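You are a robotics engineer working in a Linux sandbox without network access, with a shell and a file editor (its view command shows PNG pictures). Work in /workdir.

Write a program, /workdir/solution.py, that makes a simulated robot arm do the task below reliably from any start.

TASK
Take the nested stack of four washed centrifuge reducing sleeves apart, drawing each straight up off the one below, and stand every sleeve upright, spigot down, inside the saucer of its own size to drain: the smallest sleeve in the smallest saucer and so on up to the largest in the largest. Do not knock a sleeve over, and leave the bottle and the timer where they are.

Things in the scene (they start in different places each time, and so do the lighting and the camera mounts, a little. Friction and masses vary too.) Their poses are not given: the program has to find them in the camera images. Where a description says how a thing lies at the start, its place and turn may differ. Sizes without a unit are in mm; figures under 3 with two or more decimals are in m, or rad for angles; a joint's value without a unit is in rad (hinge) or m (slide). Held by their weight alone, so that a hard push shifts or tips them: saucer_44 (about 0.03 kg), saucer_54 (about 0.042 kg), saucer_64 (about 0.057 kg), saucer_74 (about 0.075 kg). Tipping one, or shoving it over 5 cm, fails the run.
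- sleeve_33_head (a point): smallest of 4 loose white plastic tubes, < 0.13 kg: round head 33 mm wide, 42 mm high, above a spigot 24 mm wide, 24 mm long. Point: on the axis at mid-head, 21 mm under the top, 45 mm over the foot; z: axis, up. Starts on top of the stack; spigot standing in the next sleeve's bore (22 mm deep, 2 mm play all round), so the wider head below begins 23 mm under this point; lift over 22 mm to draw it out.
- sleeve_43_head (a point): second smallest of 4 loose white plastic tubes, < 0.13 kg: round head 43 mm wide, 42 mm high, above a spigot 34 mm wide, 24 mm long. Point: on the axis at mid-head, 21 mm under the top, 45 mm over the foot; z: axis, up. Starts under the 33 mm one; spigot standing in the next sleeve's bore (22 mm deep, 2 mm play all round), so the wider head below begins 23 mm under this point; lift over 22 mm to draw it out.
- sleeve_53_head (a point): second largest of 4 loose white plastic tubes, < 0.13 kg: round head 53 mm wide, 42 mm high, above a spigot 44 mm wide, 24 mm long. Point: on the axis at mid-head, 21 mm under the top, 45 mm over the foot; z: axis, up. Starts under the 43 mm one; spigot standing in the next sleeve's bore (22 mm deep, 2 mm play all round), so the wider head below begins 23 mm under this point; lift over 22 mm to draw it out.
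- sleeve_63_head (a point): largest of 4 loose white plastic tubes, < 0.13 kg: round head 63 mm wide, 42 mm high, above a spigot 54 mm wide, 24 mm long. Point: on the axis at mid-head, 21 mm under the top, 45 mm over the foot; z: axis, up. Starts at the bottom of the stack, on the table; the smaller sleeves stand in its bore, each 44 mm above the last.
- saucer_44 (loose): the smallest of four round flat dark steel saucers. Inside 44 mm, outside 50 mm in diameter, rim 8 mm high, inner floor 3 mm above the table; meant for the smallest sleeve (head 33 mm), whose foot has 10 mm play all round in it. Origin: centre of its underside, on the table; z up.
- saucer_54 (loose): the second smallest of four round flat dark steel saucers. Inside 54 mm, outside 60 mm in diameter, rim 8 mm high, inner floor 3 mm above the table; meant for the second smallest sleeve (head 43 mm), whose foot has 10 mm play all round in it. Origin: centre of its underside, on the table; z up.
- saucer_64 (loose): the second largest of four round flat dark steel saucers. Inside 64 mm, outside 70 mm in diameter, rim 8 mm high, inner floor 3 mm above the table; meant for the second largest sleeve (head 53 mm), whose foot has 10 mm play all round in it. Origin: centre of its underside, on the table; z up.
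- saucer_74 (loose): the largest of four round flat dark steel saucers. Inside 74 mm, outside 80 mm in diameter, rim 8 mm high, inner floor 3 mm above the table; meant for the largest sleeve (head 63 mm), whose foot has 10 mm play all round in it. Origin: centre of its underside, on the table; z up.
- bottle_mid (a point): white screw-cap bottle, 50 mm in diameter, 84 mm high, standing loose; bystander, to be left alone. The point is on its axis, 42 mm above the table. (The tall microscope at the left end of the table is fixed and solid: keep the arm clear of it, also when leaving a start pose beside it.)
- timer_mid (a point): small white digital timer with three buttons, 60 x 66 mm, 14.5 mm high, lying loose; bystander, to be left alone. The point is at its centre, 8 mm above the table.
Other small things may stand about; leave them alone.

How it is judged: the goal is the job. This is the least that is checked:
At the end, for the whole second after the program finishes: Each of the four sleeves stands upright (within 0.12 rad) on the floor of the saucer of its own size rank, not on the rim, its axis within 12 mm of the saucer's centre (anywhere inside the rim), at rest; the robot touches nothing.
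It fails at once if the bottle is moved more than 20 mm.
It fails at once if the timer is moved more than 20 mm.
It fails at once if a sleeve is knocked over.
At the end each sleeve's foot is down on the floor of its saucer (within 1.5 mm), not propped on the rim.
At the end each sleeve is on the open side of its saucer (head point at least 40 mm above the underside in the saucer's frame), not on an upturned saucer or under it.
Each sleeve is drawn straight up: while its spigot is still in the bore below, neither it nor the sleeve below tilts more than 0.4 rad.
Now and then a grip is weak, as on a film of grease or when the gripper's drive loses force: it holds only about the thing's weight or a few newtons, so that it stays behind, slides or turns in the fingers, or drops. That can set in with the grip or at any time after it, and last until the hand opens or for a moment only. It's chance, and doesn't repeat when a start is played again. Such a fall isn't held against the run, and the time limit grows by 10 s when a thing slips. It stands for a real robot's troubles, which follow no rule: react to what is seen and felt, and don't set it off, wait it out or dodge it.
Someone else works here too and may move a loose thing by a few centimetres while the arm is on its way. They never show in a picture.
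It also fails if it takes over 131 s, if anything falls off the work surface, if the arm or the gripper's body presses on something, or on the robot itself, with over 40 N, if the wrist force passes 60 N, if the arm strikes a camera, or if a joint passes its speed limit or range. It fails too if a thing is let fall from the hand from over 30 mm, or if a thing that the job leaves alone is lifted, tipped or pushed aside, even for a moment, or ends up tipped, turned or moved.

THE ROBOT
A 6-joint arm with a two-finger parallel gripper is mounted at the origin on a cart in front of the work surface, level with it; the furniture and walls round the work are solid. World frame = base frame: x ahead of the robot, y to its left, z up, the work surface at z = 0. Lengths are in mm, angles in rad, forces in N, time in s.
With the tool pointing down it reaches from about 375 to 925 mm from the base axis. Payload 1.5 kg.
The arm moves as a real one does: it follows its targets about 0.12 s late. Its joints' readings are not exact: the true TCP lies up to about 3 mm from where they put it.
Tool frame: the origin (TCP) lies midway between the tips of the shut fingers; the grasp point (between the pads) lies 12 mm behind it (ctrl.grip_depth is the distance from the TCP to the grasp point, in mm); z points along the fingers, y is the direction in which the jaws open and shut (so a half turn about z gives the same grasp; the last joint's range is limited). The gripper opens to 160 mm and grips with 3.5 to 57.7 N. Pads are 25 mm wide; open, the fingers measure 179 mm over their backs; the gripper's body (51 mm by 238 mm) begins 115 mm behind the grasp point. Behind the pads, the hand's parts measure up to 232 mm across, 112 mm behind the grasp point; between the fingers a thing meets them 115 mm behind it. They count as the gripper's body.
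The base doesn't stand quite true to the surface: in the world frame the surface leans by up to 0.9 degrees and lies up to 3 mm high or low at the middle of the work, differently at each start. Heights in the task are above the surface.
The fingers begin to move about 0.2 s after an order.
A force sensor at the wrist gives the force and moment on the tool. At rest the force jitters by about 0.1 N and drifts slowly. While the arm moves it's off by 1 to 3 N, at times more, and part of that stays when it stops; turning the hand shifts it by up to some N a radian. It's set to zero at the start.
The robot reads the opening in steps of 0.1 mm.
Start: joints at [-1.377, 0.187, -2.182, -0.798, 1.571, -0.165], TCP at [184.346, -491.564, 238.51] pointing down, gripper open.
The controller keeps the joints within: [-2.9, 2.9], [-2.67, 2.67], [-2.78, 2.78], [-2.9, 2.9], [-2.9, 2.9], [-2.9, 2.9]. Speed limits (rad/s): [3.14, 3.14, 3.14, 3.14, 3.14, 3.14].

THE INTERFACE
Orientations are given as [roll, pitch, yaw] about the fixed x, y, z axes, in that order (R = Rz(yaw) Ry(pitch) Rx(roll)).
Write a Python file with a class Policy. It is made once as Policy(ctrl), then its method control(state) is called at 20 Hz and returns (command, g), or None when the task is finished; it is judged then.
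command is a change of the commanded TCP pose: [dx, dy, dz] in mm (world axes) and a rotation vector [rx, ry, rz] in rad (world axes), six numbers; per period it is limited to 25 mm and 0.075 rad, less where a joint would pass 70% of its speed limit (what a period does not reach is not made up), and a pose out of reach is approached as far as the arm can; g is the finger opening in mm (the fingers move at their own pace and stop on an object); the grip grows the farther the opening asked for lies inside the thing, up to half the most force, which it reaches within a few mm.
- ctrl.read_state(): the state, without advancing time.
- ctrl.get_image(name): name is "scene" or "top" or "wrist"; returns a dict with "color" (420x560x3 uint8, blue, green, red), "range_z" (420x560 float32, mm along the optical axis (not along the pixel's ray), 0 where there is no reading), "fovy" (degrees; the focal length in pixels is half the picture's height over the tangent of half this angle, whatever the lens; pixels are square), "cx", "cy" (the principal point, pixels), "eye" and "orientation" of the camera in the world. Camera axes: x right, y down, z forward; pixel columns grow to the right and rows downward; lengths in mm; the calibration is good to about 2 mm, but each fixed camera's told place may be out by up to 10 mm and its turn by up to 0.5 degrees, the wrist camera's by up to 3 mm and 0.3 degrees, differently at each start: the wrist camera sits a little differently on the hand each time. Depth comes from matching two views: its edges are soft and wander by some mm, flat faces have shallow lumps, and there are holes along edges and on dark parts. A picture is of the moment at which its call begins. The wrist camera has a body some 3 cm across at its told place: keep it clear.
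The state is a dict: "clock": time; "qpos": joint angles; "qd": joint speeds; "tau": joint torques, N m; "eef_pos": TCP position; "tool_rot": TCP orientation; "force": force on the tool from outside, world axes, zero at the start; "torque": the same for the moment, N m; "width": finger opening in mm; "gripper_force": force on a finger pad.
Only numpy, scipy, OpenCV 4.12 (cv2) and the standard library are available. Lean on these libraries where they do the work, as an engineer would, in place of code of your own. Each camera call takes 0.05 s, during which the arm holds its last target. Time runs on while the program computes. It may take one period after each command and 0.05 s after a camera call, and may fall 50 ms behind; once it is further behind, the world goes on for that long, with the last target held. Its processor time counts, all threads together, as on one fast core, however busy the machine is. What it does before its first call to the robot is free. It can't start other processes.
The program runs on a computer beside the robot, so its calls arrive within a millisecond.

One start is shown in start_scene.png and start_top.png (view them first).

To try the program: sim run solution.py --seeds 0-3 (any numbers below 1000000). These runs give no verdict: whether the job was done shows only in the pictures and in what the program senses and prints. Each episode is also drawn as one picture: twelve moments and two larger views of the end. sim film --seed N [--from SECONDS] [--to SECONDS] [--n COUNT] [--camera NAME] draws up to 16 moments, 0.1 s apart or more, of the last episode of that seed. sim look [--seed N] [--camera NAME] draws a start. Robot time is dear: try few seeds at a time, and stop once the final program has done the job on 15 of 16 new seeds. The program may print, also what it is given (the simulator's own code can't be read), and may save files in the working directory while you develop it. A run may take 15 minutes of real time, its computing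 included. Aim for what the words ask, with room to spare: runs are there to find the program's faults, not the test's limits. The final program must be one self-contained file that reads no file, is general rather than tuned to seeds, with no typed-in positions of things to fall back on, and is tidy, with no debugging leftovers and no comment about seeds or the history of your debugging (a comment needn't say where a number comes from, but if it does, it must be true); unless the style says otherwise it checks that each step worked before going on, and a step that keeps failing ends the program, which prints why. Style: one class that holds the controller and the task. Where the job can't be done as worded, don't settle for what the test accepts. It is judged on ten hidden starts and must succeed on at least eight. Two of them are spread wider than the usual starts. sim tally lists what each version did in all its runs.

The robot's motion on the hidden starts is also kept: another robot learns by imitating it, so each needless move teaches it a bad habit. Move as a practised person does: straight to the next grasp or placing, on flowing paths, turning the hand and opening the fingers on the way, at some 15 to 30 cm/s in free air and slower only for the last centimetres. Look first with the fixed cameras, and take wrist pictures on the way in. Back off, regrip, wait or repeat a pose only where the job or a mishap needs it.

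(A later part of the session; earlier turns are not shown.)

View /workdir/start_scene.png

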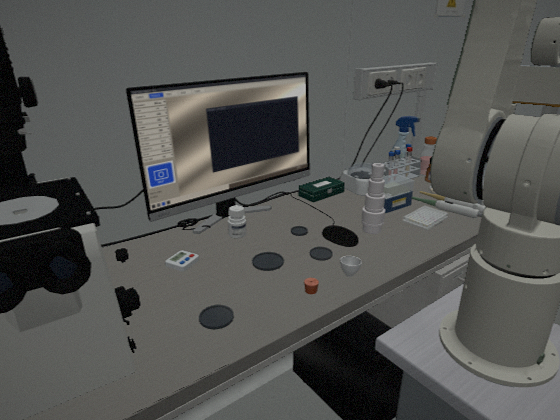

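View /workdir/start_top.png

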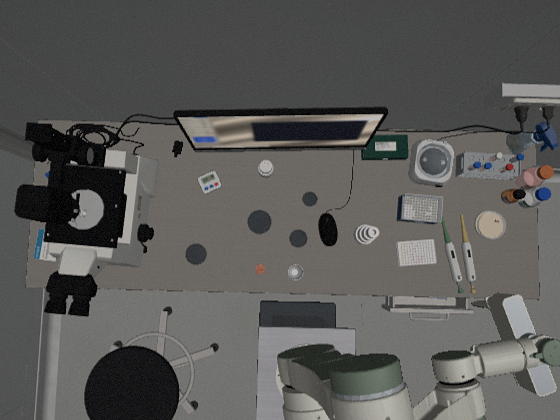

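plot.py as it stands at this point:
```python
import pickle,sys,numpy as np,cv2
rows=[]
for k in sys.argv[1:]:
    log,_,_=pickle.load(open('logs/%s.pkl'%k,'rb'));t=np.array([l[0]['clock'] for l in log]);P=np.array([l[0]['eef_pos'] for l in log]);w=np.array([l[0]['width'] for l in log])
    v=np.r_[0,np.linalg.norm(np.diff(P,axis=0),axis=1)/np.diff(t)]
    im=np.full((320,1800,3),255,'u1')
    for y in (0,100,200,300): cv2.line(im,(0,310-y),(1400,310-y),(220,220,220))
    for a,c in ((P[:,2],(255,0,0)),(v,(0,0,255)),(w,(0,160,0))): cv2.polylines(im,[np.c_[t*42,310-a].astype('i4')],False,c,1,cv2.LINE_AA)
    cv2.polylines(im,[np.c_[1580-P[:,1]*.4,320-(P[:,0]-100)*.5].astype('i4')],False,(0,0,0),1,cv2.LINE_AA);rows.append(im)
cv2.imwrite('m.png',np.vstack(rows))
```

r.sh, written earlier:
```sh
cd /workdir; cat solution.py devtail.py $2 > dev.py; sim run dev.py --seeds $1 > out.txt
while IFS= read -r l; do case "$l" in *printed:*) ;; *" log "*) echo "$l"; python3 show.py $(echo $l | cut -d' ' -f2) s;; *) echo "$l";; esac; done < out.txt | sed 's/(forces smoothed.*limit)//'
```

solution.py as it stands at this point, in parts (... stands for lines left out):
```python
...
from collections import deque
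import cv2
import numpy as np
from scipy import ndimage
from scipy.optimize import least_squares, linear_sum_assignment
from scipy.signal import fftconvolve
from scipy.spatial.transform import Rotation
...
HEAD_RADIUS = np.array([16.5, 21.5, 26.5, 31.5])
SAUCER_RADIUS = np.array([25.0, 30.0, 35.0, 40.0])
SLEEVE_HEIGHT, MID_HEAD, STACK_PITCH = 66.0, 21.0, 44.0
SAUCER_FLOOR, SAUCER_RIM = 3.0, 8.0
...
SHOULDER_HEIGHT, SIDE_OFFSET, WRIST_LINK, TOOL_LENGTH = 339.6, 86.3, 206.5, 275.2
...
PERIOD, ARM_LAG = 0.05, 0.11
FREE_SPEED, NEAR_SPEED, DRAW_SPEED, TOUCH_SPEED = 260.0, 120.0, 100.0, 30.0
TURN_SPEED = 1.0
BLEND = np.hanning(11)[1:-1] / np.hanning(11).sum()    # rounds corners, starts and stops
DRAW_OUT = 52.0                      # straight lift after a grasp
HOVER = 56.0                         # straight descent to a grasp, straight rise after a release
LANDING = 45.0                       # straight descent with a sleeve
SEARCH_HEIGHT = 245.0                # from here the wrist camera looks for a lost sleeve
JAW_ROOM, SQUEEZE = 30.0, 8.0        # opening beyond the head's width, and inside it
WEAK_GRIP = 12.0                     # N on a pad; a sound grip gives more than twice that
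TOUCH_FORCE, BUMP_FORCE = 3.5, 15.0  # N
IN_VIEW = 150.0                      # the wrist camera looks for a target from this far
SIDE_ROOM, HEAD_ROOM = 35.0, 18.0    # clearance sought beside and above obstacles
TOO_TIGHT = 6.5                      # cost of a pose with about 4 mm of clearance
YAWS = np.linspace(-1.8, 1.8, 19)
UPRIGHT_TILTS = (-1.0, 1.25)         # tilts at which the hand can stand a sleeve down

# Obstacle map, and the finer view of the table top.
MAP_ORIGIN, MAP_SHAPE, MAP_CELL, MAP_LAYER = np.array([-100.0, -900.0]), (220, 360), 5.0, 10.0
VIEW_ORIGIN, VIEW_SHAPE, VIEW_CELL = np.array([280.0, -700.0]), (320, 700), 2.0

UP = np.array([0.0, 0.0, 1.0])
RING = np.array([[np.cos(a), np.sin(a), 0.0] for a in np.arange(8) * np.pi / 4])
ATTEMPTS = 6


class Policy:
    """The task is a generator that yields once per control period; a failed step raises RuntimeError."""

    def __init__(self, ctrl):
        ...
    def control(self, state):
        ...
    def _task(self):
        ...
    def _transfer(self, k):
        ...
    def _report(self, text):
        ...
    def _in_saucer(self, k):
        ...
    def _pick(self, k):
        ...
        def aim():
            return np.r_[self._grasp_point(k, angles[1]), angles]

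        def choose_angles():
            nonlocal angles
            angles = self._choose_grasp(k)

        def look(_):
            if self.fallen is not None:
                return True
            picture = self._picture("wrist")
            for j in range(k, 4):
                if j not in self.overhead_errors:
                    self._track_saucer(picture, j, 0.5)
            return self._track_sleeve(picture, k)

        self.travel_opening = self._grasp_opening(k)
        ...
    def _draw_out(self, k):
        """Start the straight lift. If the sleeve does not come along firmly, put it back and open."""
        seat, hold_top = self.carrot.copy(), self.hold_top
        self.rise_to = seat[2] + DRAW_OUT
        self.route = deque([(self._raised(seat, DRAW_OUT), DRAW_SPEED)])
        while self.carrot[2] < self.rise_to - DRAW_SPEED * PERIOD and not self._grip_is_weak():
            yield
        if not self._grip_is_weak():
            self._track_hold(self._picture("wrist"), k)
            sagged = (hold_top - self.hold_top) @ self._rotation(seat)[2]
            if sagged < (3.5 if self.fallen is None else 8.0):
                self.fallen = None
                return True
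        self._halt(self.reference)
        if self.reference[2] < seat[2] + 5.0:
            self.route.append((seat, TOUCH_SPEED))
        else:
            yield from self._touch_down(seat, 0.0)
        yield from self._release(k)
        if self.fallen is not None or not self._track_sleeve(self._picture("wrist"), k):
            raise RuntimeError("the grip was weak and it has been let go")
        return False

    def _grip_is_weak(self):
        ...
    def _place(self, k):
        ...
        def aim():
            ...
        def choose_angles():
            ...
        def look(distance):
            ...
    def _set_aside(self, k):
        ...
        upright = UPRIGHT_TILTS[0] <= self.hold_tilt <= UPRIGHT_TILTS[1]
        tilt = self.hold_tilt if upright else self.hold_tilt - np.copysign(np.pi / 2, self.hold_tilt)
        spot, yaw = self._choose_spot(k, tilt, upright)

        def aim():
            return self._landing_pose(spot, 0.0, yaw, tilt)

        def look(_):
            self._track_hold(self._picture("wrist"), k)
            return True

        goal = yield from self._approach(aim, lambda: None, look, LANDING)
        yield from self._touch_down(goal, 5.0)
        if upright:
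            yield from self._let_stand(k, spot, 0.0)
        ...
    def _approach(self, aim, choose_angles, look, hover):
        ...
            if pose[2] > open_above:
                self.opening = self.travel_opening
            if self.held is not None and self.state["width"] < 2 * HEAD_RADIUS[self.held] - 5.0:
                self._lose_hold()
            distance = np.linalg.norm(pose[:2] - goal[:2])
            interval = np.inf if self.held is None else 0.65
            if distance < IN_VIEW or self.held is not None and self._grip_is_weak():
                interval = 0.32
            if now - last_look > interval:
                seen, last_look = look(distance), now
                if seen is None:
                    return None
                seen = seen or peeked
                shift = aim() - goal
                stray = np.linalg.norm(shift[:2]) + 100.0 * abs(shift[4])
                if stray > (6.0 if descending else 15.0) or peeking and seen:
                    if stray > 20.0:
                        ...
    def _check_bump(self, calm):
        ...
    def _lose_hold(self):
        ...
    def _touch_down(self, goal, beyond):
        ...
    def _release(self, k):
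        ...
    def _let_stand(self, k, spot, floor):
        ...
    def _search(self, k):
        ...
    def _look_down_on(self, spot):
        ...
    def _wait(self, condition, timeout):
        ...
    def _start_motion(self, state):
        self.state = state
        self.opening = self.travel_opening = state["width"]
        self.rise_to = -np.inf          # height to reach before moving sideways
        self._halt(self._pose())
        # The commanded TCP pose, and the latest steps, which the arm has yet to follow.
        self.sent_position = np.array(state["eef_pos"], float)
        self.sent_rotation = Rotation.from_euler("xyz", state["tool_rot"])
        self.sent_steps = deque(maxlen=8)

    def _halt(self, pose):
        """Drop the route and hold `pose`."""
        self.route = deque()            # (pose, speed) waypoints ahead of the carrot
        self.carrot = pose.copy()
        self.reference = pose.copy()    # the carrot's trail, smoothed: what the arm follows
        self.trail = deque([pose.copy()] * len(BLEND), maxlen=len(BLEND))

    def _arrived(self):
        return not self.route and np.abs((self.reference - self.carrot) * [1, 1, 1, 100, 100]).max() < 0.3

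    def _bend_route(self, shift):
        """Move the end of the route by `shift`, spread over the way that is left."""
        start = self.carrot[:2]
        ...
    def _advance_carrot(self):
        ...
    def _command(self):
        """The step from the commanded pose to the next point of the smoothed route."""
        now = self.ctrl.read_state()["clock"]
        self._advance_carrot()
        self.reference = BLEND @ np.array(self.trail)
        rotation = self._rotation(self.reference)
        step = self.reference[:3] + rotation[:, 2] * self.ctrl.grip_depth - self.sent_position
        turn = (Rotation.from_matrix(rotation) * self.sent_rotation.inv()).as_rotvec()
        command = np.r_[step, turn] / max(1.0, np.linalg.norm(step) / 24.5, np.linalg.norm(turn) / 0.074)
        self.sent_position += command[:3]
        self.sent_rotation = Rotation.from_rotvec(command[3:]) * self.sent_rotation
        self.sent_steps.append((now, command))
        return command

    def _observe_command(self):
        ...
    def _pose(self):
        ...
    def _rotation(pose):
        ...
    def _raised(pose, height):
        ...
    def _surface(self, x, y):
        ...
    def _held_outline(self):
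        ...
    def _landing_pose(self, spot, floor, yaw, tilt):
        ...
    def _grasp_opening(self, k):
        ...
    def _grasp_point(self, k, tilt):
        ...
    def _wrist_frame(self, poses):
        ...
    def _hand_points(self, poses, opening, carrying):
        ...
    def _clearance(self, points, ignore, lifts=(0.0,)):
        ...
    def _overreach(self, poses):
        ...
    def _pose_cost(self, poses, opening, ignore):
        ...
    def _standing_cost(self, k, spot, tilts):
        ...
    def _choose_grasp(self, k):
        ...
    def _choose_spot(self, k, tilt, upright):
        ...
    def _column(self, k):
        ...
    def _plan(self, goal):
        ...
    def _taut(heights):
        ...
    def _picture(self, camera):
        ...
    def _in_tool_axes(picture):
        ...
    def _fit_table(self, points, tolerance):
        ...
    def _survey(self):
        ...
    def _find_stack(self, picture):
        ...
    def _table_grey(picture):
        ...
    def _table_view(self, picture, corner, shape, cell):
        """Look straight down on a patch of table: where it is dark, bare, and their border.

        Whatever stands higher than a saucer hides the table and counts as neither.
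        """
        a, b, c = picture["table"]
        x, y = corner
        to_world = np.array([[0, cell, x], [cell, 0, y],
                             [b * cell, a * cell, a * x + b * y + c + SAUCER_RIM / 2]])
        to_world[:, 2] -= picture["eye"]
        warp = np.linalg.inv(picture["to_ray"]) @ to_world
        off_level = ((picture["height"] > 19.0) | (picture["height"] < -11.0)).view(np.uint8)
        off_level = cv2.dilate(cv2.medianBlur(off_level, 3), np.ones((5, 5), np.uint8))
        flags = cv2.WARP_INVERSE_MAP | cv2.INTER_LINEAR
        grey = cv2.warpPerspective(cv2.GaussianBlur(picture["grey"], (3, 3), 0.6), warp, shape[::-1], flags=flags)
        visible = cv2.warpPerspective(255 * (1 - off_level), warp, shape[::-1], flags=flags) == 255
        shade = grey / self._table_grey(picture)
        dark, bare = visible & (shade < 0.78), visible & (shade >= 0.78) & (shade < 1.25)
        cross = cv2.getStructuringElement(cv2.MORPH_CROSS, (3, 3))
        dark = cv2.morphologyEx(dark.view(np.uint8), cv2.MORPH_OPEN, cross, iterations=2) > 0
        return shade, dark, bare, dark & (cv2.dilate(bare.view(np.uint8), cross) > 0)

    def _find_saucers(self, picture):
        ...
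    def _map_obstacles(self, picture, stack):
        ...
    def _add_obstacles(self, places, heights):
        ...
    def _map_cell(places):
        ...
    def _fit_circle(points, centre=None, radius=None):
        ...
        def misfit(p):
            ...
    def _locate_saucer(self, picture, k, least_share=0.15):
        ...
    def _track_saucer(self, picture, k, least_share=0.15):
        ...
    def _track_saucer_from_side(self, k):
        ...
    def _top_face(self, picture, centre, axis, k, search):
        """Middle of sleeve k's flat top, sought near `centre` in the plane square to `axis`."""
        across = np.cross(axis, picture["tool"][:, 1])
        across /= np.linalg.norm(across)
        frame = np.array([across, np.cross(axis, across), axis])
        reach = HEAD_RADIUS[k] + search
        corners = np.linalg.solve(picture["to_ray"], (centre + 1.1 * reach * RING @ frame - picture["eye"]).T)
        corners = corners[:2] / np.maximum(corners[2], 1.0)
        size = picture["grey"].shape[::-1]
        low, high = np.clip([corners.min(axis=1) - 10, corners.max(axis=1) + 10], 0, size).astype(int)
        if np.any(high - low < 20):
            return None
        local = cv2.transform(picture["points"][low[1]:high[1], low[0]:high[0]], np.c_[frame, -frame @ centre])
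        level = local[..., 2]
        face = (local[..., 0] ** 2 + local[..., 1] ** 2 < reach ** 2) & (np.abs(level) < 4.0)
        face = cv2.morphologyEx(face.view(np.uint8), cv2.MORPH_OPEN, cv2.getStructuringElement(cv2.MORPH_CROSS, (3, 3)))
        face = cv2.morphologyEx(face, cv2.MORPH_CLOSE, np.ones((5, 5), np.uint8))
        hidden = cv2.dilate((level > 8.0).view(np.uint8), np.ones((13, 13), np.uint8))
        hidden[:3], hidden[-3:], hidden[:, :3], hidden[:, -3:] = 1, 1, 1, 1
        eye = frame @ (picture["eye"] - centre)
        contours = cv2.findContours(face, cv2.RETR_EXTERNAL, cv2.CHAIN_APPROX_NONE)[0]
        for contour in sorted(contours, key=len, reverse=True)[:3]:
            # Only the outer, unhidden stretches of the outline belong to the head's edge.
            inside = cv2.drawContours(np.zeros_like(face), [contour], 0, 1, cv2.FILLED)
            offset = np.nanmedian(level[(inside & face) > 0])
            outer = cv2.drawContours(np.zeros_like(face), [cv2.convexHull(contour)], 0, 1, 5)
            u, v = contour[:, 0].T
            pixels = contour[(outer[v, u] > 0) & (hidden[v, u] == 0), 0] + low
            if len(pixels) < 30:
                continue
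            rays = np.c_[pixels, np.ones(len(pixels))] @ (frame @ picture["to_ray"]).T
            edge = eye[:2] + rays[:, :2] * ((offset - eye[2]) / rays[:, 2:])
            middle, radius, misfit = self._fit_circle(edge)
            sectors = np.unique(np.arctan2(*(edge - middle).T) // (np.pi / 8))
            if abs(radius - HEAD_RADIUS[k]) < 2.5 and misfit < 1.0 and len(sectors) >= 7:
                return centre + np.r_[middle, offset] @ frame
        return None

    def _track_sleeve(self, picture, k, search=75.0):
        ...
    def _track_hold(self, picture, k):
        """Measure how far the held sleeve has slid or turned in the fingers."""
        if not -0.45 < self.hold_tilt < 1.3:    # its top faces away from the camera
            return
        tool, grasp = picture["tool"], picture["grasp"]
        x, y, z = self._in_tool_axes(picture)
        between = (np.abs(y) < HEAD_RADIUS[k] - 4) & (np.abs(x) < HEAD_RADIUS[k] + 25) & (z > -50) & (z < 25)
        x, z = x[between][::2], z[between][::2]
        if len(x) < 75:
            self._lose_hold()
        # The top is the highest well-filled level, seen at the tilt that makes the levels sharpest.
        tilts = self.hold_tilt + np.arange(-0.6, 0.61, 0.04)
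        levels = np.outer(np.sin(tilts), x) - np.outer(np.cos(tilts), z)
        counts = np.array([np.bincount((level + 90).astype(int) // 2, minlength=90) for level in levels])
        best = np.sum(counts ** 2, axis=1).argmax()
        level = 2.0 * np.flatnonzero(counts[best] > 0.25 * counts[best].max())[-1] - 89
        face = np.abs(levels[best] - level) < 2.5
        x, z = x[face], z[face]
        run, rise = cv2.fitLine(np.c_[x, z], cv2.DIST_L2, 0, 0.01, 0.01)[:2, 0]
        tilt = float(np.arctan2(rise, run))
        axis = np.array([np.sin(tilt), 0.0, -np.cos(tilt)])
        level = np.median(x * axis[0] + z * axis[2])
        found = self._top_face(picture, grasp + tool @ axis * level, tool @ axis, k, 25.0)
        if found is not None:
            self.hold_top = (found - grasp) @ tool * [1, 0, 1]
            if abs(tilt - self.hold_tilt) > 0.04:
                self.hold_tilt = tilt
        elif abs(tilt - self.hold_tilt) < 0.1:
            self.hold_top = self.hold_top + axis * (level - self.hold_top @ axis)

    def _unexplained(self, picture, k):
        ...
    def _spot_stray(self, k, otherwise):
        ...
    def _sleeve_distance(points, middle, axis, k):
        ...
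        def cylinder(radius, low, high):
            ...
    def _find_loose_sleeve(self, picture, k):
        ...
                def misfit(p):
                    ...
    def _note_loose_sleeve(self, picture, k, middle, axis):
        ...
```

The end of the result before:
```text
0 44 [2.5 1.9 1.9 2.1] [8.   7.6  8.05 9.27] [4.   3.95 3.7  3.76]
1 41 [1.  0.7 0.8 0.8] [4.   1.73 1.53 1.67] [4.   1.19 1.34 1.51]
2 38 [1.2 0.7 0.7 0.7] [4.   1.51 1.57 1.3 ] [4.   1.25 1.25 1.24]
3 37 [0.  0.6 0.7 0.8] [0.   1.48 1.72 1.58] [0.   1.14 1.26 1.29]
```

```bash
cd /workdir; python3 - <<'E'
s=open('solution.py').read()
def rep(a,b):
    global s
    assert s.count(a)==1,a
    s=s.replace(a,b)
rep("            if abs(tilt - self.hold_tilt) > 0.04:\n","            if abs(tilt - self.hold_tilt) * HEAD_RADIUS[k] > 1.8:    # beyond the noise of the depth\n")
rep("        elif abs(tilt - self.hold_tilt) < 0.1:","        elif abs(tilt - self.hold_tilt) < 0.15:")
rep('''        face = cv2.morphologyEx(face.view(np.uint8), cv2.MORPH_OPEN, cv2.getStructuringElement(cv2.MORPH_CROSS, (3, 3)))''','''        face = cv2.morphologyEx(face.view(np.uint8), cv2.MORPH_OPEN, CROSS)''')
rep('''        cross = cv2.getStructuringElement(cv2.MORPH_CROSS, (3, 3))
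''','')
s=s.replace(", cross",", CROSS")
rep("ATTEMPTS = 6","CROSS = cv2.getStructuringElement(cv2.MORPH_CROSS, (3, 3))\nATTEMPTS = 6")
rep('''        self._advance_carrot()
        self.reference = BLEND @ np.array(self.trail)
        rotation = self._rotation(self.reference)
        step = self.reference[:3] + rotation''','''        if self.bridging == "after":
            self._advance_carrot()
        self._advance_carrot()
        previous, self.reference = self.reference, BLEND @ np.array(self.trail)
        target = self.reference + (self.reference - previous) / 2 * (self.bridging == "before")
        self.bridging = None
        rotation = self._rotation(target)
        step = target[:3] + rotation''')
rep('''    def _arrived(self):''','''    def _bridge_picture(self):
        """A picture holds the arm for a period: make up half of it before and half after."""
        self.bridging = "before"
        yield
        self.bridging = "after"

    def _arrived(self):''')
rep('''        self._halt(self._pose())
        # The commanded''','''        self.bridging = None            # whether the next step comes "before" or "after" a picture
        self._halt(self._pose())
        # The commanded''')
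rep('''                seen, last_look = look(distance), now
''','''                yield from self._bridge_picture()
                seen, last_look = look(distance), now
''')
rep("else 0.65","else 0.9")
rep("interval = 0.32","interval = 0.37")
rep('''        def look(_):
            if self.fallen is not None:
                return True
            picture = self._picture("wrist")
''','''        def look(_):
            picture = self._picture("wrist")
''')
rep("            return self._track_sleeve(picture, k)\n\n        self.travel","            return self.fallen is not None or self._track_sleeve(picture, k)\n\n        self.travel")
rep('''        while self.carrot[2] < self.rise_to - DRAW_SPEED * PERIOD and not self._grip_is_weak():
            yield
        if not self._grip_is_weak():
''','''        while self.carrot[2] < seat[2] + DRAW_OUT - 3 * DRAW_SPEED * PERIOD and not self._grip_is_weak():
            yield
        if not self._grip_is_weak():
            yield from self._bridge_picture()
''')
rep("            if sagged < (3.5 if self.fallen is None else 8.0):","            if sagged < (3.5 if self.fallen is None else 8.0) and not self._grip_is_weak():")
open('solution.py','w').write(s)
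E
bash r.sh 17,20,21 | grep -v -e unseen -e from_side; python3 plot.py $(grep -o 'log [0-9_]*' out.txt | cut -c5-); python3 show.py 3858_1137 l 4.5 7 | cut -c1-130
```

View /workdir/m.png

```text
seed 17: ran (28.95 s, 0.05 s of it while the program computed)
  peaks : {'wrist_N': 6.8, 'joint_speed': 0.37}
      7.2 s: the 33 mm sleeve stands in its saucer
     13.2 s: the 43 mm sleeve stands in its saucer
     19.6 s: the 53 mm sleeve stands in its saucer
     26.8 s: the 63 mm sleeve stands in its saucer
    log 3858_1137 skew -0.4
  grasps [array([-0.2,  0.4]), array([-0.2,  0.3]), array([-0.2,  0.3]), array([-0.4,  0.3])]
  placed 3 [0.31 0.21] 68.4;
  weak [] [] 0 maxcpu [0.13 0.17 0.2 ]
seed 20: ran (31.35 s)
  peaks : {'wrist_N': 9.86, 'joint_speed': 0.26}; upsets: ['saucer_44 was moved 26 mm at 6.5 s']
      8.8 s: the 33 mm sleeve stands in its saucer
     16.1 s: the 43 mm sleeve stands in its saucer
     23.1 s: the 53 mm sleeve stands in its saucer
     29.2 s: the 63 mm sleeve stands in its saucer
    log 3886_1439 skew 0.2
  grasps [array([-0.2,  0.2]), array([-0.2,  0. ]), array([-0.2,  0. ]), array([-0.2,  0. ])]
  placed 0 [0.3  0.42] 68.7;  placed 1 [-0.14  0.78] 68.7;  placed 2 [1.11 0.4 ] 68.7;  placed 3 [1.11 0.28] 68.6;
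  weak [] [] 0 maxcpu [0.06 0.09 0.13]
seed 21: ran (32.22 s, 0.17 s of it while the program computed)
  peaks : {'wrist_N': 8.63, 'joint_speed': 0.26}
      7.6 s: the 33 mm sleeve stands in its saucer
     15.1 s: the 43 mm sleeve stands in its saucer
     22.4 s: the 53 mm sleeve stands in its saucer
     30.1 s: the 63 mm sleeve stands in its saucer
    log 4175_1229 skew 0.4
  grasps [array([-0.2,  0. ]), array([0.2, 0. ]), array([-0.8,  0. ]), array([-1.4,  0.1])]
  placed 0 [1.06 0.53] 69.2;  placed 1 [0.4  0.45] 69.0;  placed 2 [1.27 0.93] 68.8;  placed 3 [1.67 1.12] 69.0;
  weak [] [] 0 maxcpu [0.08 0.11 0.12]
seed 17 drawn, picture: /workdir/pics/film_56_17.png
seed 20 drawn, picture: /workdir/pics/film_56_20.png
seed 21 drawn, picture: /workdir/pics/film_56_21.png
3 run
4.50 [662.03 -44.64 172.76] [658.28 -43.78 199.08  -0.2    0.4 ] 25.0 32.0 28.8 [-0.55 -0.39 -1.13] 0.001 0
4.55 [662.18 -44.68 176.92] [658.28 -43.78 204.08  -0.2    0.4 ] 25.0 32.0 28.8 [ 0.01 -0.8  -1.08] 0.002 0
4.60 [662.44 -44.7  181.96] [658.32 -43.58 214.08  -0.2    0.4 ] 25.0 32.0 28.8 [-0.46 -0.1  -0.47] 0.048 0
4.70 [663.23 -44.84 194.32] [658.51 -42.6  218.78  -0.2    0.4 ] 25.0 32.0 28.8 [-0.48 -0.27  0.25] 0.001 0
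4.75 [663.85 -44.72 199.17] [659.02 -40.09 222.87  -0.2    0.4 ] 25.0 32.0 28.8 [0.73 0.39 0.4 ] 0.001 0
4.80 [662.62 -44.62 202.2 ] [659.96 -35.38 226.01  -0.19   0.4 ] 25.0 32.0 28.8 [-0.9  -0.95 -2.08] 0.001 0
4.85 [662.93 -43.62 207.28] [661.4  -28.17 228.    -0.18   0.4 ] 25.0 32.0 28.8 [ 0.49 -0.82 -0.2 ] 0.002 0
4.90 [663.86 -41.4  212.39] [663.29 -18.71 228.68  -0.17   0.4 ] 25.0 32.0 28.8 [ 0.62 -0.8   0.82] 0.002 0
4.95 [665.04 -37.22 216.14] [665.47  -7.81 227.83  -0.15   0.4 ] 25.0 32.0 28.8 [-0.11 -0.85  0.74] 0.002 0
5.00 [666.48 -30.43 218.38] [667.72   3.47 225.2   -0.14   0.4 ] 25.0 32.0 28.8 [-0.5  -1.02  0.65] 0.002 0
5.05 [668.31 -21.2  219.12] [671.8   23.84 214.05  -0.11   0.4 ] 25.0 32.0 28.8 [ 0.43 -1.61  0.57] 0.044 0
5.15 [672.86   3.74 216.24] [673.53  32.51 205.67  -0.1    0.4 ] 25.0 32.0 28.8 [0.62 3.6  0.4 ] 0.001 0
5.20 [674.25  11.62 213.2 ] [675.1   40.39 195.97  -0.09   0.4 ] 25.0 32.0 28.8 [-2.1  -1.24  0.91] 0.001 0
5.25 [677.39  20.24 208.07] [676.58  47.79 185.54  -0.08   0.4 ] 25.0 32.0 28.8 [ 1.49 -1.58  2.94] 0.001 0
5.30 [678.57  31.31 198.58] [678.01  54.97 174.94  -0.07   0.4 ] 25.0 32.0 28.8 [-0.19  1.68 -0.18] 0.001 0
5.35 [679.77  39.74 188.  ] [679.41  62.01 164.49  -0.06   0.4 ] 25.0 32.0 28.8 [0.04 0.75 0.73] 0.001 0
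5.40 [680.92  46.81 176.98] [680.78  68.84 154.33  -0.05   0.4 ] 25.0 32.0 28.8 [-0.19  0.13  0.94] 0.002 0
5.45 [682.08  54.33 165.74] [683.31  81.57 135.41  -0.03   0.4 ] 25.0 32.0 28.8 [0.   0.35 0.02] 0.053 0
5.55 [684.36  69.62 141.92] [684.43  87.33 126.83  -0.03   0.4 ] 25.0 32.0 28.8 [ 1.48  2.07 -2.27] 0.001 0
5.60 [684.05  74.32 132.62] [685.44  92.58 118.89  -0.02   0.4 ] 25.0 32.0 28.8 [-2.67 -0.87 -1.78] 0.001 0
5.65 [687.67  79.95 126.4 ] [686.31  97.12 111.56  -0.01   0.4 ] 25.0 32.0 28.8 [ 1.24 -0.61  1.81] 0.002 0
5.70 [688.42  86.81 116.74] [686.99 100.78 104.75  -0.01   0.4 ] 25.0 32.0 28.8 [-0.66  0.47 -0.86] 0.001 0
5.75 [689.    92.55 107.48] [687.47 103.44  98.36  -0.     0.4 ] 25.0 32.0 28.8 [-0.25  1.12 -1.48] 0.001 0
5.80 [689.83  97.04  99.84] [687.78 105.13  92.22  -0.     0.4 ] 25.0 32.0 28.8 [-0.26  0.03 -0.86] 0.001 0
5.85 [690.65 101.09  93.01] [688.01 106.34  80.31  -0.     0.4 ] 25.0 32.0 28.8 [-0.3   0.55 -0.82] 0.172 0
6.00 [690.01 107.06  74.05] [688.03 106.41  74.69   0.     0.4 ] 25.0 32.0 28.8 [-0.49  0.51 -4.02] 0.001 0
6.05 [691.74 106.86  74.54] [688.06 106.41  69.71   0.     0.4 ] 25.0 32.0 28.8 [-0.5   0.42  1.51] 0.002 0
6.10 [694.4  106.93  73.57] [688.08 106.41  65.7    0.     0.4 ] 25.0 32.0 28.8 [0.77 0.29 3.15] 0.003 0
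6.15 [694.01 106.87  67.29] [688.11 106.41  62.82   0.     0.4 ] 25.0 32.0 28.8 [ 0.01 -0.38 -0.4 ] 0.002 0
6.20 [692.86 106.79  60.3 ] [688.12 106.41  60.97   0.     0.4 ] 25.0 32.0 28.8 [-0.27 -0.44 -1.25] 0.001 0
6.25 [692.04 106.77  54.9 ] [688.13 106.41  59.81   0.     0.4 ] 25.0 32.0 28.8 [ 0.03 -0.49 -1.04] 0.001 0
6.30 [691.71 106.79  51.28] [688.14 106.41  58.94   0.     0.4 ] 25.0 32.0 28.8 [-0.34 -0.14 -1.26] 0.001 0
6.35 [691.84 106.66  49.33] [688.14 106.41  58.01   0.     0.4 ] 25.0 32.0 28.8 [-0.05 -0.03 -0.93] 0.001 0
6.40 [692.27 106.47  48.6 ] [688.14 106.41  56.88   0.     0.4 ] 25.0 32.0 28.8 [-0.14 -0.68 -0.64] 0.001 0
6.45 [692.78 106.35  48.43] [688.14 106.41  55.64   0.     0.4 ] 25.0 32.0 28.8 [-0.08 -0.46 -0.24] 0.001 0
6.50 [693.19 106.26  48.2 ] [688.14 106.41  54.45   0.     0.4 ] 25.0 32.0 28.8 [-0.22 -0.44 -0.18] 0.001 0
6.55 [693.39 106.17  47.52] [688.14 106.41  53.41   0.     0.4 ] 25.0 32.0 28.8 [-0.12 -0.08 -0.22] 0.001 0
6.60 [693.35 106.08  46.33] [688.14 106.41  52.57   0.     0.4 ] 25.0 32.0 28.8 [-0.02 -0.13 -0.4 ] 0.002 0
6.65 [693.16 106.02  44.87] [688.14 106.41  51.9    0.     0.4 ] 25.0 32.0 28.8 [ 0.11 -0.35 -0.39] 0.001 0
6.70 [692.94 105.97  43.44] [688.14 106.41  51.33   0.     0.4 ] 25.0 32.0 28.8 [-0.42 -0.49 -0.8 ] 0.002 0
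6.75 [692.78 105.94  42.26] [688.14 106.41  50.82   0.     0.4 ] 25.0 32.0 28.8 [-0.41 -0.34 -0.3 ] 0.002 0
6.80 [692.95 105.93  41.78] [688.14 106.41  50.32   0.     0.4 ] 25.0 32.0 28.9 [-2.15 -0.27  2.85] 0.001 0
6.85 [693.4  105.95  41.79] [688.14 106.41  49.82   0.     0.4 ] 25.0 32.0 28.9 [-0.85 -0.28  2.68] 0.001 0
6.90 [693.76 105.95  41.79] [688.14 106.41  52.86   0.     0.4 ] 57.0 32.0 28.9 [-0.94 -0.23  3.87] 0.001 0
6.95 [694.08 105.96  41.78] [688.14 106.41  52.86   0.     0.4 ] 57.0 32.0 28.9 [-1.12 -0.42  5.74] 0.001 0
7.00 [694.06 105.95  41.78] [688.14 106.41  52.86   0.     0.4 ] 57.0 32.0 28.9 [-0.67 -0.43  4.27] 0.001 0
```

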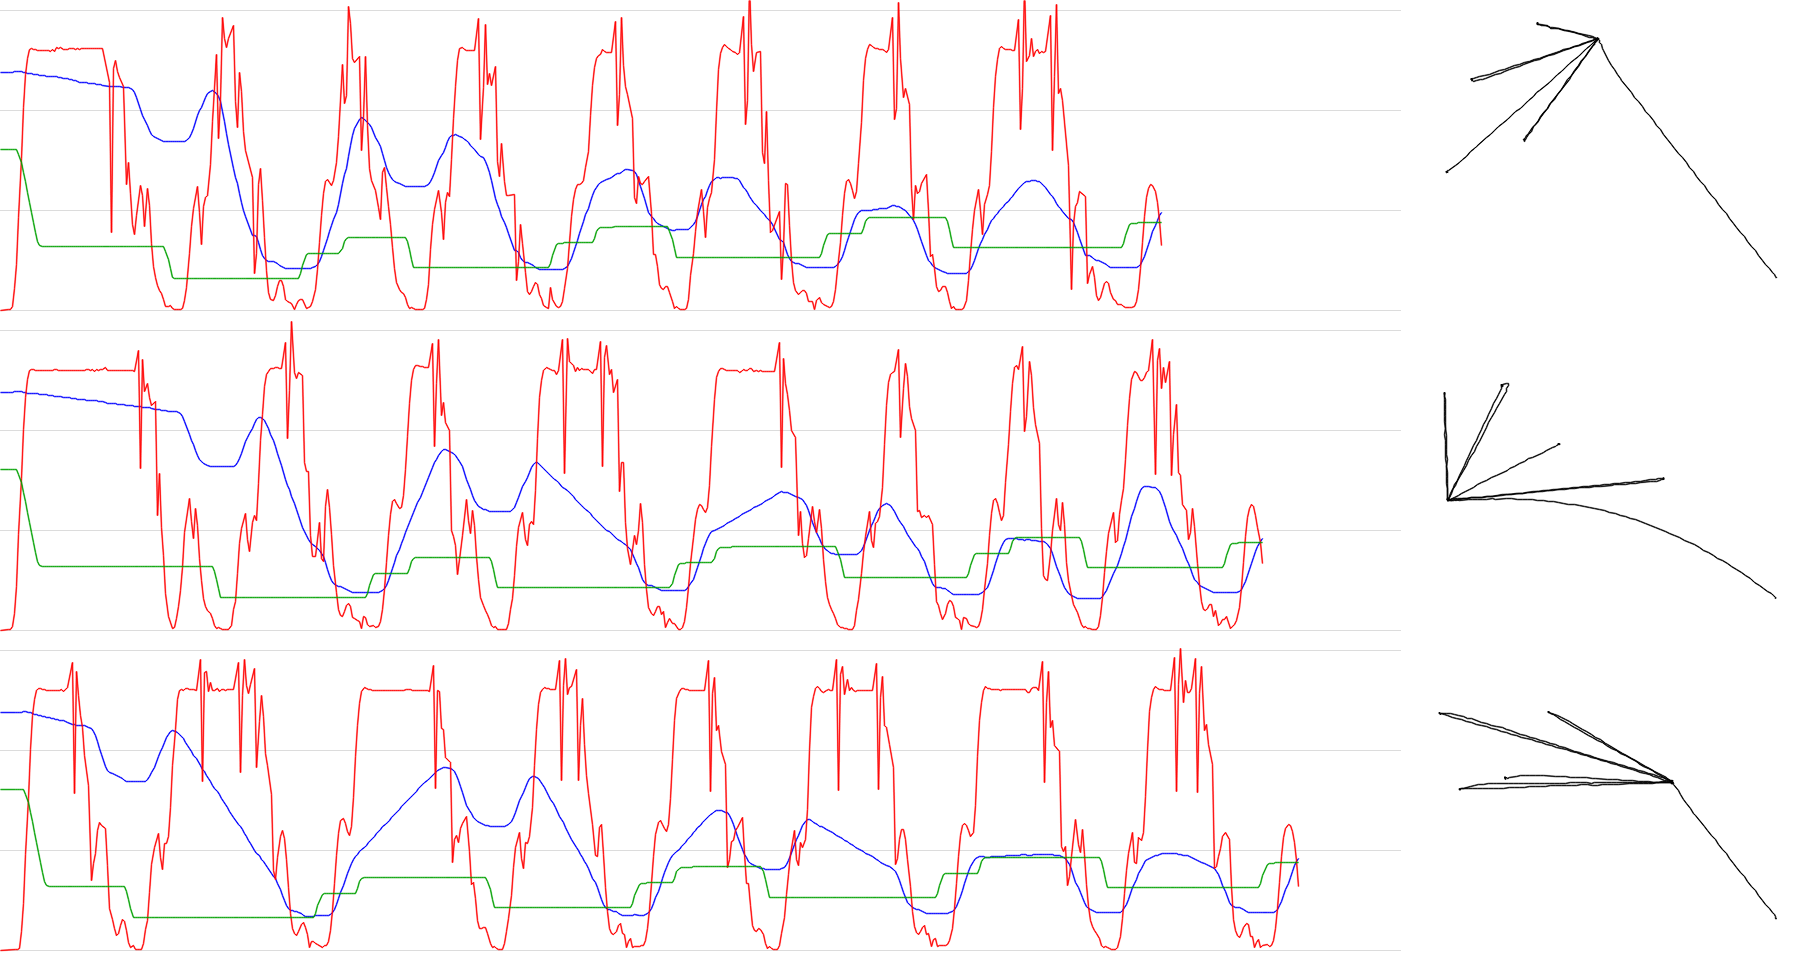

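```bash
cd /workdir; python3 - <<'E'
s=open('solution.py').read()
a='''                interval = 0.37
'''
assert s.count(a)==1
s=s.replace(a,'''                interval = 0.37 if seen or self.route else 0.12
''')
open('solution.py','w').write(s)
E
sed -n '/def _find_saucers/,$p' solution.py | head -150; sim run solution.py --seeds 100-107 | grep -v -e printed: | sed 's/(forces smoothed.*limit)//'
```

```text
    def _find_saucers(self, picture):
        """Centres of the four dark discs, smallest first. Also notes how much bare table lies where."""
        corner, cell = VIEW_ORIGIN, VIEW_CELL
        shade, dark, bare, border = self._table_view(picture, corner, VIEW_SHAPE, cell)
        self.bare_table = cell * cv2.distanceTransform(cv2.medianBlur(bare.astype(np.uint8), 7), cv2.DIST_L2, 5)
        labels, _ = ndimage.label(dark & (shade > 0.3))
        discs = []
        for label, box in enumerate(ndimage.find_objects(labels), 1):
            blob = labels[box] == label
            edge = (np.argwhere(blob & border[box]) + [box[0].start, box[1].start]) * cell + corner
            if len(edge) < 25 or not 700 < blob.sum() * cell ** 2 < 7000:
                continue
            centre, radius, misfit = self._fit_circle(edge)
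            if misfit < 1.3 and blob.sum() * cell ** 2 > 0.45 * np.pi * radius ** 2:
                discs.append([*centre, radius + cell / 2, misfit])
        if len(discs) < 4:
            raise RuntimeError(f"only {len(discs)} saucers in the overhead picture")
        discs = np.array(discs)
        cost = (discs[:, 2] - SAUCER_RADIUS[:, None]) ** 2 + 4 * discs[:, 3] ** 2
        return discs[linear_sum_assignment(cost)[1], :2]

    def _map_obstacles(self, picture, stack):
        """Enter all that stands in the overhead picture, but for the robot and the stack."""
        standing = picture["height"] > 22.0
        points, height = picture["points"][standing], picture["height"][standing]
        hand = picture["grasp"][:2]
        along = np.clip(points[:, :2] @ hand / (hand @ hand), 0.0, 1.0)
        in_hand = np.abs((points - picture["grasp"]) @ picture["tool"][:, :2]) < [115.0, 145.0]
        robot = (np.linalg.norm(points[:, :2] - np.outer(along, hand), axis=1) < 130.0) | in_hand.all(axis=1)
        robot |= np.linalg.norm(points[:, :2], axis=1) < 280.0
        keep = ~robot & (np.linalg.norm(points[:, :2] - stack, axis=1) > 50.0)
        self._add_obstacles(points[keep, :2], height[keep])

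    def _add_obstacles(self, places, heights):
        """Update, for each layer of height, the distance to the nearest thing that reaches it."""
        np.maximum.at(self.tops, self._map_cell(places), heights)
        for layer, room in enumerate(self.room):
            clear = (self.tops <= layer * MAP_LAYER).astype(np.uint8)
            room[:] = np.minimum(MAP_CELL * cv2.distanceTransform(clear, cv2.DIST_L2, 5), 255)

    @staticmethod
    def _map_cell(places):
        cell = np.clip((places - MAP_ORIGIN) / MAP_CELL, 0, np.array(MAP_SHAPE) - 1).astype(int)
        return cell[..., 0], cell[..., 1]

    @staticmethod
    def _fit_circle(points, centre=None, radius=None):
        """Centre, radius and median misfit of a circle through 2-D points; a given radius is kept."""
        centre = points.mean(axis=0) if centre is None else centre

        def misfit(p):
            return np.linalg.norm(points - p[:2], axis=1) - (radius or p[2])

        guess = centre if radius else np.r_[centre, np.linalg.norm(points - centre, axis=1).mean()]
        fit = least_squares(misfit, guess, loss="soft_l1", f_scale=0.7, max_nfev=15, xtol=1e-5)
        return fit.x[:2], radius or fit.x[2], np.median(np.abs(fit.fun))

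    def _locate_saucer(self, picture, k, least_share=0.15):
        """Centre of saucer k near where it was last seen, if that share of its outline shows."""
        radius = SAUCER_RADIUS[k]
        half = int(radius) + 70
        corner = self.saucers[k] - half
        _, _, bare, border = self._table_view(picture, corner, (2 * half, 2 * half), 1.0)
        needed = least_share * 2 * np.pi * radius
        if border.sum() < needed:
            return None
        # Vote for the centre on a 2 mm grid: border on the rim counts for, bare table inside against.
        spoke = 2.0 * np.hypot(*np.ogrid[-22:23, -22:23])
        rim, inside = np.exp(-((spoke - radius + 0.5) / 2.2) ** 2), -0.5 * (spoke < radius - 5)
        score = sum(fftconvolve(mask.reshape(half, 2, half, 2).sum(axis=(1, 3)), weights, "same")
                    for mask, weights in ((border, rim), (bare, inside)))
        rows, columns = np.ogrid[0.5:2 * half:2, 0.5:2 * half:2]
        for other in np.delete(self.saucers, k, axis=0) - corner:
            score[np.hypot(rows - other[0], columns - other[1]) < 40.0] = 0.0
        if score.max() < needed:
            return None
        centre = 2.0 * np.array(np.unravel_index(score.argmax(), score.shape)) + 0.5 + corner
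        edge = np.argwhere(border) + corner
        edge = edge[np.abs(np.linalg.norm(edge - centre, axis=1) - radius) < 4.0]
        # The outline is the rim's top on the side away from the camera, its base on the near side.
        ray = (edge - picture["eye"][:2]) / picture["eye"][2]
        edge -= ray * np.sign(np.sum(ray * (edge - centre), axis=1))[:, None] * SAUCER_RIM / 2
        centre, _, misfit = self._fit_circle(edge, centre, radius - 0.5)
        return centre if misfit < 1.0 else None

    def _track_saucer(self, picture, k, least_share=0.15):
        """Update saucer k from a wrist picture."""
        centre = self._locate_saucer(picture, k, least_share)
        if centre is None:
            return False
        self.saucers[k] = centre
        self.overhead_errors.setdefault(k, centre - self.overhead_saucers[k])
        # Saucers that nobody has moved agree on the error.
        errors = sorted(self.overhead_errors.values(), key=np.linalg.norm)
        agreeing = max(([b for b in errors if np.linalg.norm(a - b) < 6.0] for a in errors), key=len)
        if len(agreeing) > 1 or np.linalg.norm(agreeing[0]) < 16.0:
            self.map_shift = np.mean(agreeing, axis=0)
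        return True

    def _track_saucer_from_side(self, k):
        """Check saucer k with the scene camera while the held sleeve hides it from the wrist."""
        centre = self._locate_saucer(self._picture("scene"), k, 0.3)
        if centre is None or not self.overhead_errors:
            return False
        centre = centre - self.scene_errors[k] + self.map_shift
        if k not in self.overhead_errors:
            self.saucers[k] = self.overhead_saucers[k] + self.map_shift
        if np.linalg.norm(centre - self.saucers[k]) > 7.0:
            self.saucers[k] = centre
        return True

    def _top_face(self, picture, centre, axis, k, search):
        """Middle of sleeve k's flat top, sought near `centre` in the plane square to `axis`."""
        across = np.cross(axis, picture["tool"][:, 1])
        across /= np.linalg.norm(across)
        frame = np.array([across, np.cross(axis, across), axis])
        reach = HEAD_RADIUS[k] + search
        corners = np.linalg.solve(picture["to_ray"], (centre + 1.1 * reach * RING @ frame - picture["eye"]).T)
        corners = corners[:2] / np.maximum(corners[2], 1.0)
        size = picture["grey"].shape[::-1]
        low, high = np.clip([corners.min(axis=1) - 10, corners.max(axis=1) + 10], 0, size).astype(int)
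        if np.any(high - low < 20):
            return None
        local = cv2.transform(picture["points"][low[1]:high[1], low[0]:high[0]], np.c_[frame, -frame @ centre])
        level = local[..., 2]
        face = (local[..., 0] ** 2 + local[..., 1] ** 2 < reach ** 2) & (np.abs(level) < 4.0)
        face = cv2.morphologyEx(face.view(np.uint8), cv2.MORPH_OPEN, CROSS)
        face = cv2.morphologyEx(face, cv2.MORPH_CLOSE, np.ones((5, 5), np.uint8))
        hidden = cv2.dilate((level > 8.0).view(np.uint8), np.ones((13, 13), np.uint8))
        hidden[:3], hidden[-3:], hidden[:, :3], hidden[:, -3:] = 1, 1, 1, 1
        eye = frame @ (picture["eye"] - centre)
        contours = cv2.findContours(face, cv2.RETR_EXTERNAL, cv2.CHAIN_APPROX_NONE)[0]
        for contour in sorted(contours, key=len, reverse=True)[:3]:
            # Only the outer, unhidden stretches of the outline belong to the head's edge.
            inside = cv2.drawContours(np.zeros_like(face), [contour], 0, 1, cv2.FILLED)
            offset = np.nanmedian(level[(inside & face) > 0])
            outer = cv2.drawContours(np.zeros_like(face), [cv2.convexHull(contour)], 0, 1, 5)
            u, v = contour[:, 0].T
            pixels = contour[(outer[v, u] > 0) & (hidden[v, u] == 0), 0] + low
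            if len(pixels) < 30:
                continue
            rays = np.c_[pixels, np.ones(len(pixels))] @ (frame @ picture["to_ray"]).T
            edge = eye[:2] + rays[:, :2] * ((offset - eye[2]) / rays[:, 2:])
            middle, radius, misfit = self._fit_circle(edge)
            sectors = np.unique(np.arctan2(*(edge - middle).T) // (np.pi / 8))
            if abs(radius - HEAD_RADIUS[k]) < 2.5 and misfit < 1.0 and len(sectors) >= 7:
                return centre + np.r_[middle, offset] @ frame
        return None

    def _track_sleeve(self, picture, k, search=75.0):
seed 100: ran (28.92 s, 0.12 s of it while the program computed)
  peaks : {'wrist_N': 12.1, 'joint_speed': 0.31}
      7.8 s: the 33 mm sleeve stands in its saucer
     14.3 s: the 43 mm sleeve stands in its saucer
     20.9 s: the 53 mm sleeve stands in its saucer
     26.8 s: the 63 mm sleeve stands in its saucer
seed 101: ran (28.02 s, 0.12 s of it while the program computed)
  peaks : {'wrist_N': 11.61, 'joint_speed': 0.44}
      7.4 s: the 33 mm sleeve stands in its saucer
     13.3 s: the 43 mm sleeve stands in its saucer
     19.4 s: the 53 mm sleeve stands in its saucer
     25.9 s: the 63 mm sleeve stands in its saucer
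seed 102: ran (26.62 s, 0.12 s of it while the program computed)
  peaks : {'wrist_N': 8.4, 'joint_speed': 0.23}; upsets: ['saucer_44 was moved 26 mm at 3.6 s']
      7.5 s: the 33 mm sleeve stands in its saucer
     13.3 s: the 43 mm sleeve stands in its saucer
     19.1 s: the 53 mm sleeve stands in its saucer
     24.5 s: the 63 mm sleeve stands in its saucer
seed 103: ran (28.34 s, 0.09 s of it while the program computed)
  peaks : {'wrist_N': 9.3, 'joint_speed': 0.45}; upsets: ['saucer_44 was moved 18 mm at 3.0 s']
      7.4 s: the 33 mm sleeve stands in its saucer
     13.4 s: the 43 mm sleeve stands in its saucer
     20.3 s: the 53 mm sleeve stands in its saucer
     26.2 s: the 63 mm sleeve stands in its saucer
seed 104: ran (27.37 s, 0.12 s of it while the program computed)
  peaks : {'wrist_N': 10.98, 'joint_speed': 0.39}
      7.8 s: the 33 mm sleeve stands in its saucer
     13.9 s: the 43 mm sleeve stands in its saucer
     19.3 s: the 53 mm sleeve stands in its saucer
     25.2 s: the 63 mm sleeve stands in its saucer
seed 105: ran (32.8 s)
  peaks : {'wrist_N': 10.03, 'joint_speed': 0.36}; upsets: ['saucer_44 was moved 29 mm at 7.2 s']
      9.0 s: the 33 mm sleeve stands in its saucer
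     15.7 s: the 43 mm sleeve stands in its saucer
     21.8 s: the 53 mm sleeve stands in its saucer
     27.1 s: the 63 mm sleeve: it touched down above the saucer's floor
     30.6 s: the 63 mm sleeve stands in its saucer
seed 106: ran (26.85 s, 0.05 s of it while the program computed)
  peaks : {'wrist_N': 9.24, 'joint_speed': 0.38}
      7.3 s: the 33 mm sleeve stands in its saucer
     13.6 s: the 43 mm sleeve stands in its saucer
     19.4 s: the 53 mm sleeve stands in its saucer
     24.7 s: the 63 mm sleeve stands in its saucer
seed 107: ran (29.18 s, 0.08 s of it while the program computed)
  peaks : {'wrist_N': 6.94, 'joint_speed': 0.27}
      7.8 s: the 33 mm sleeve stands in its saucer
     14.1 s: the 43 mm sleeve stands in its saucer
     20.7 s: the 53 mm sleeve stands in its saucer
     27.0 s: the 63 mm sleeve stands in its saucer
seed 100 drawn, picture: /workdir/pics/film_64_100.png
seed 101 drawn, picture: /workdir/pics/film_64_101.png
seed 102 drawn, picture: /workdir/pics/film_64_102.png
seed 103 drawn, picture: /workdir/pics/film_64_103.png
seed 104 drawn, picture: /workdir/pics/film_64_104.png
seed 105 drawn, picture: /workdir/pics/film_64_105.png
seed 106 drawn, picture: /workdir/pics/film_64_106.png
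seed 107 drawn, picture: /workdir/pics/film_64_107.png
8 run
```

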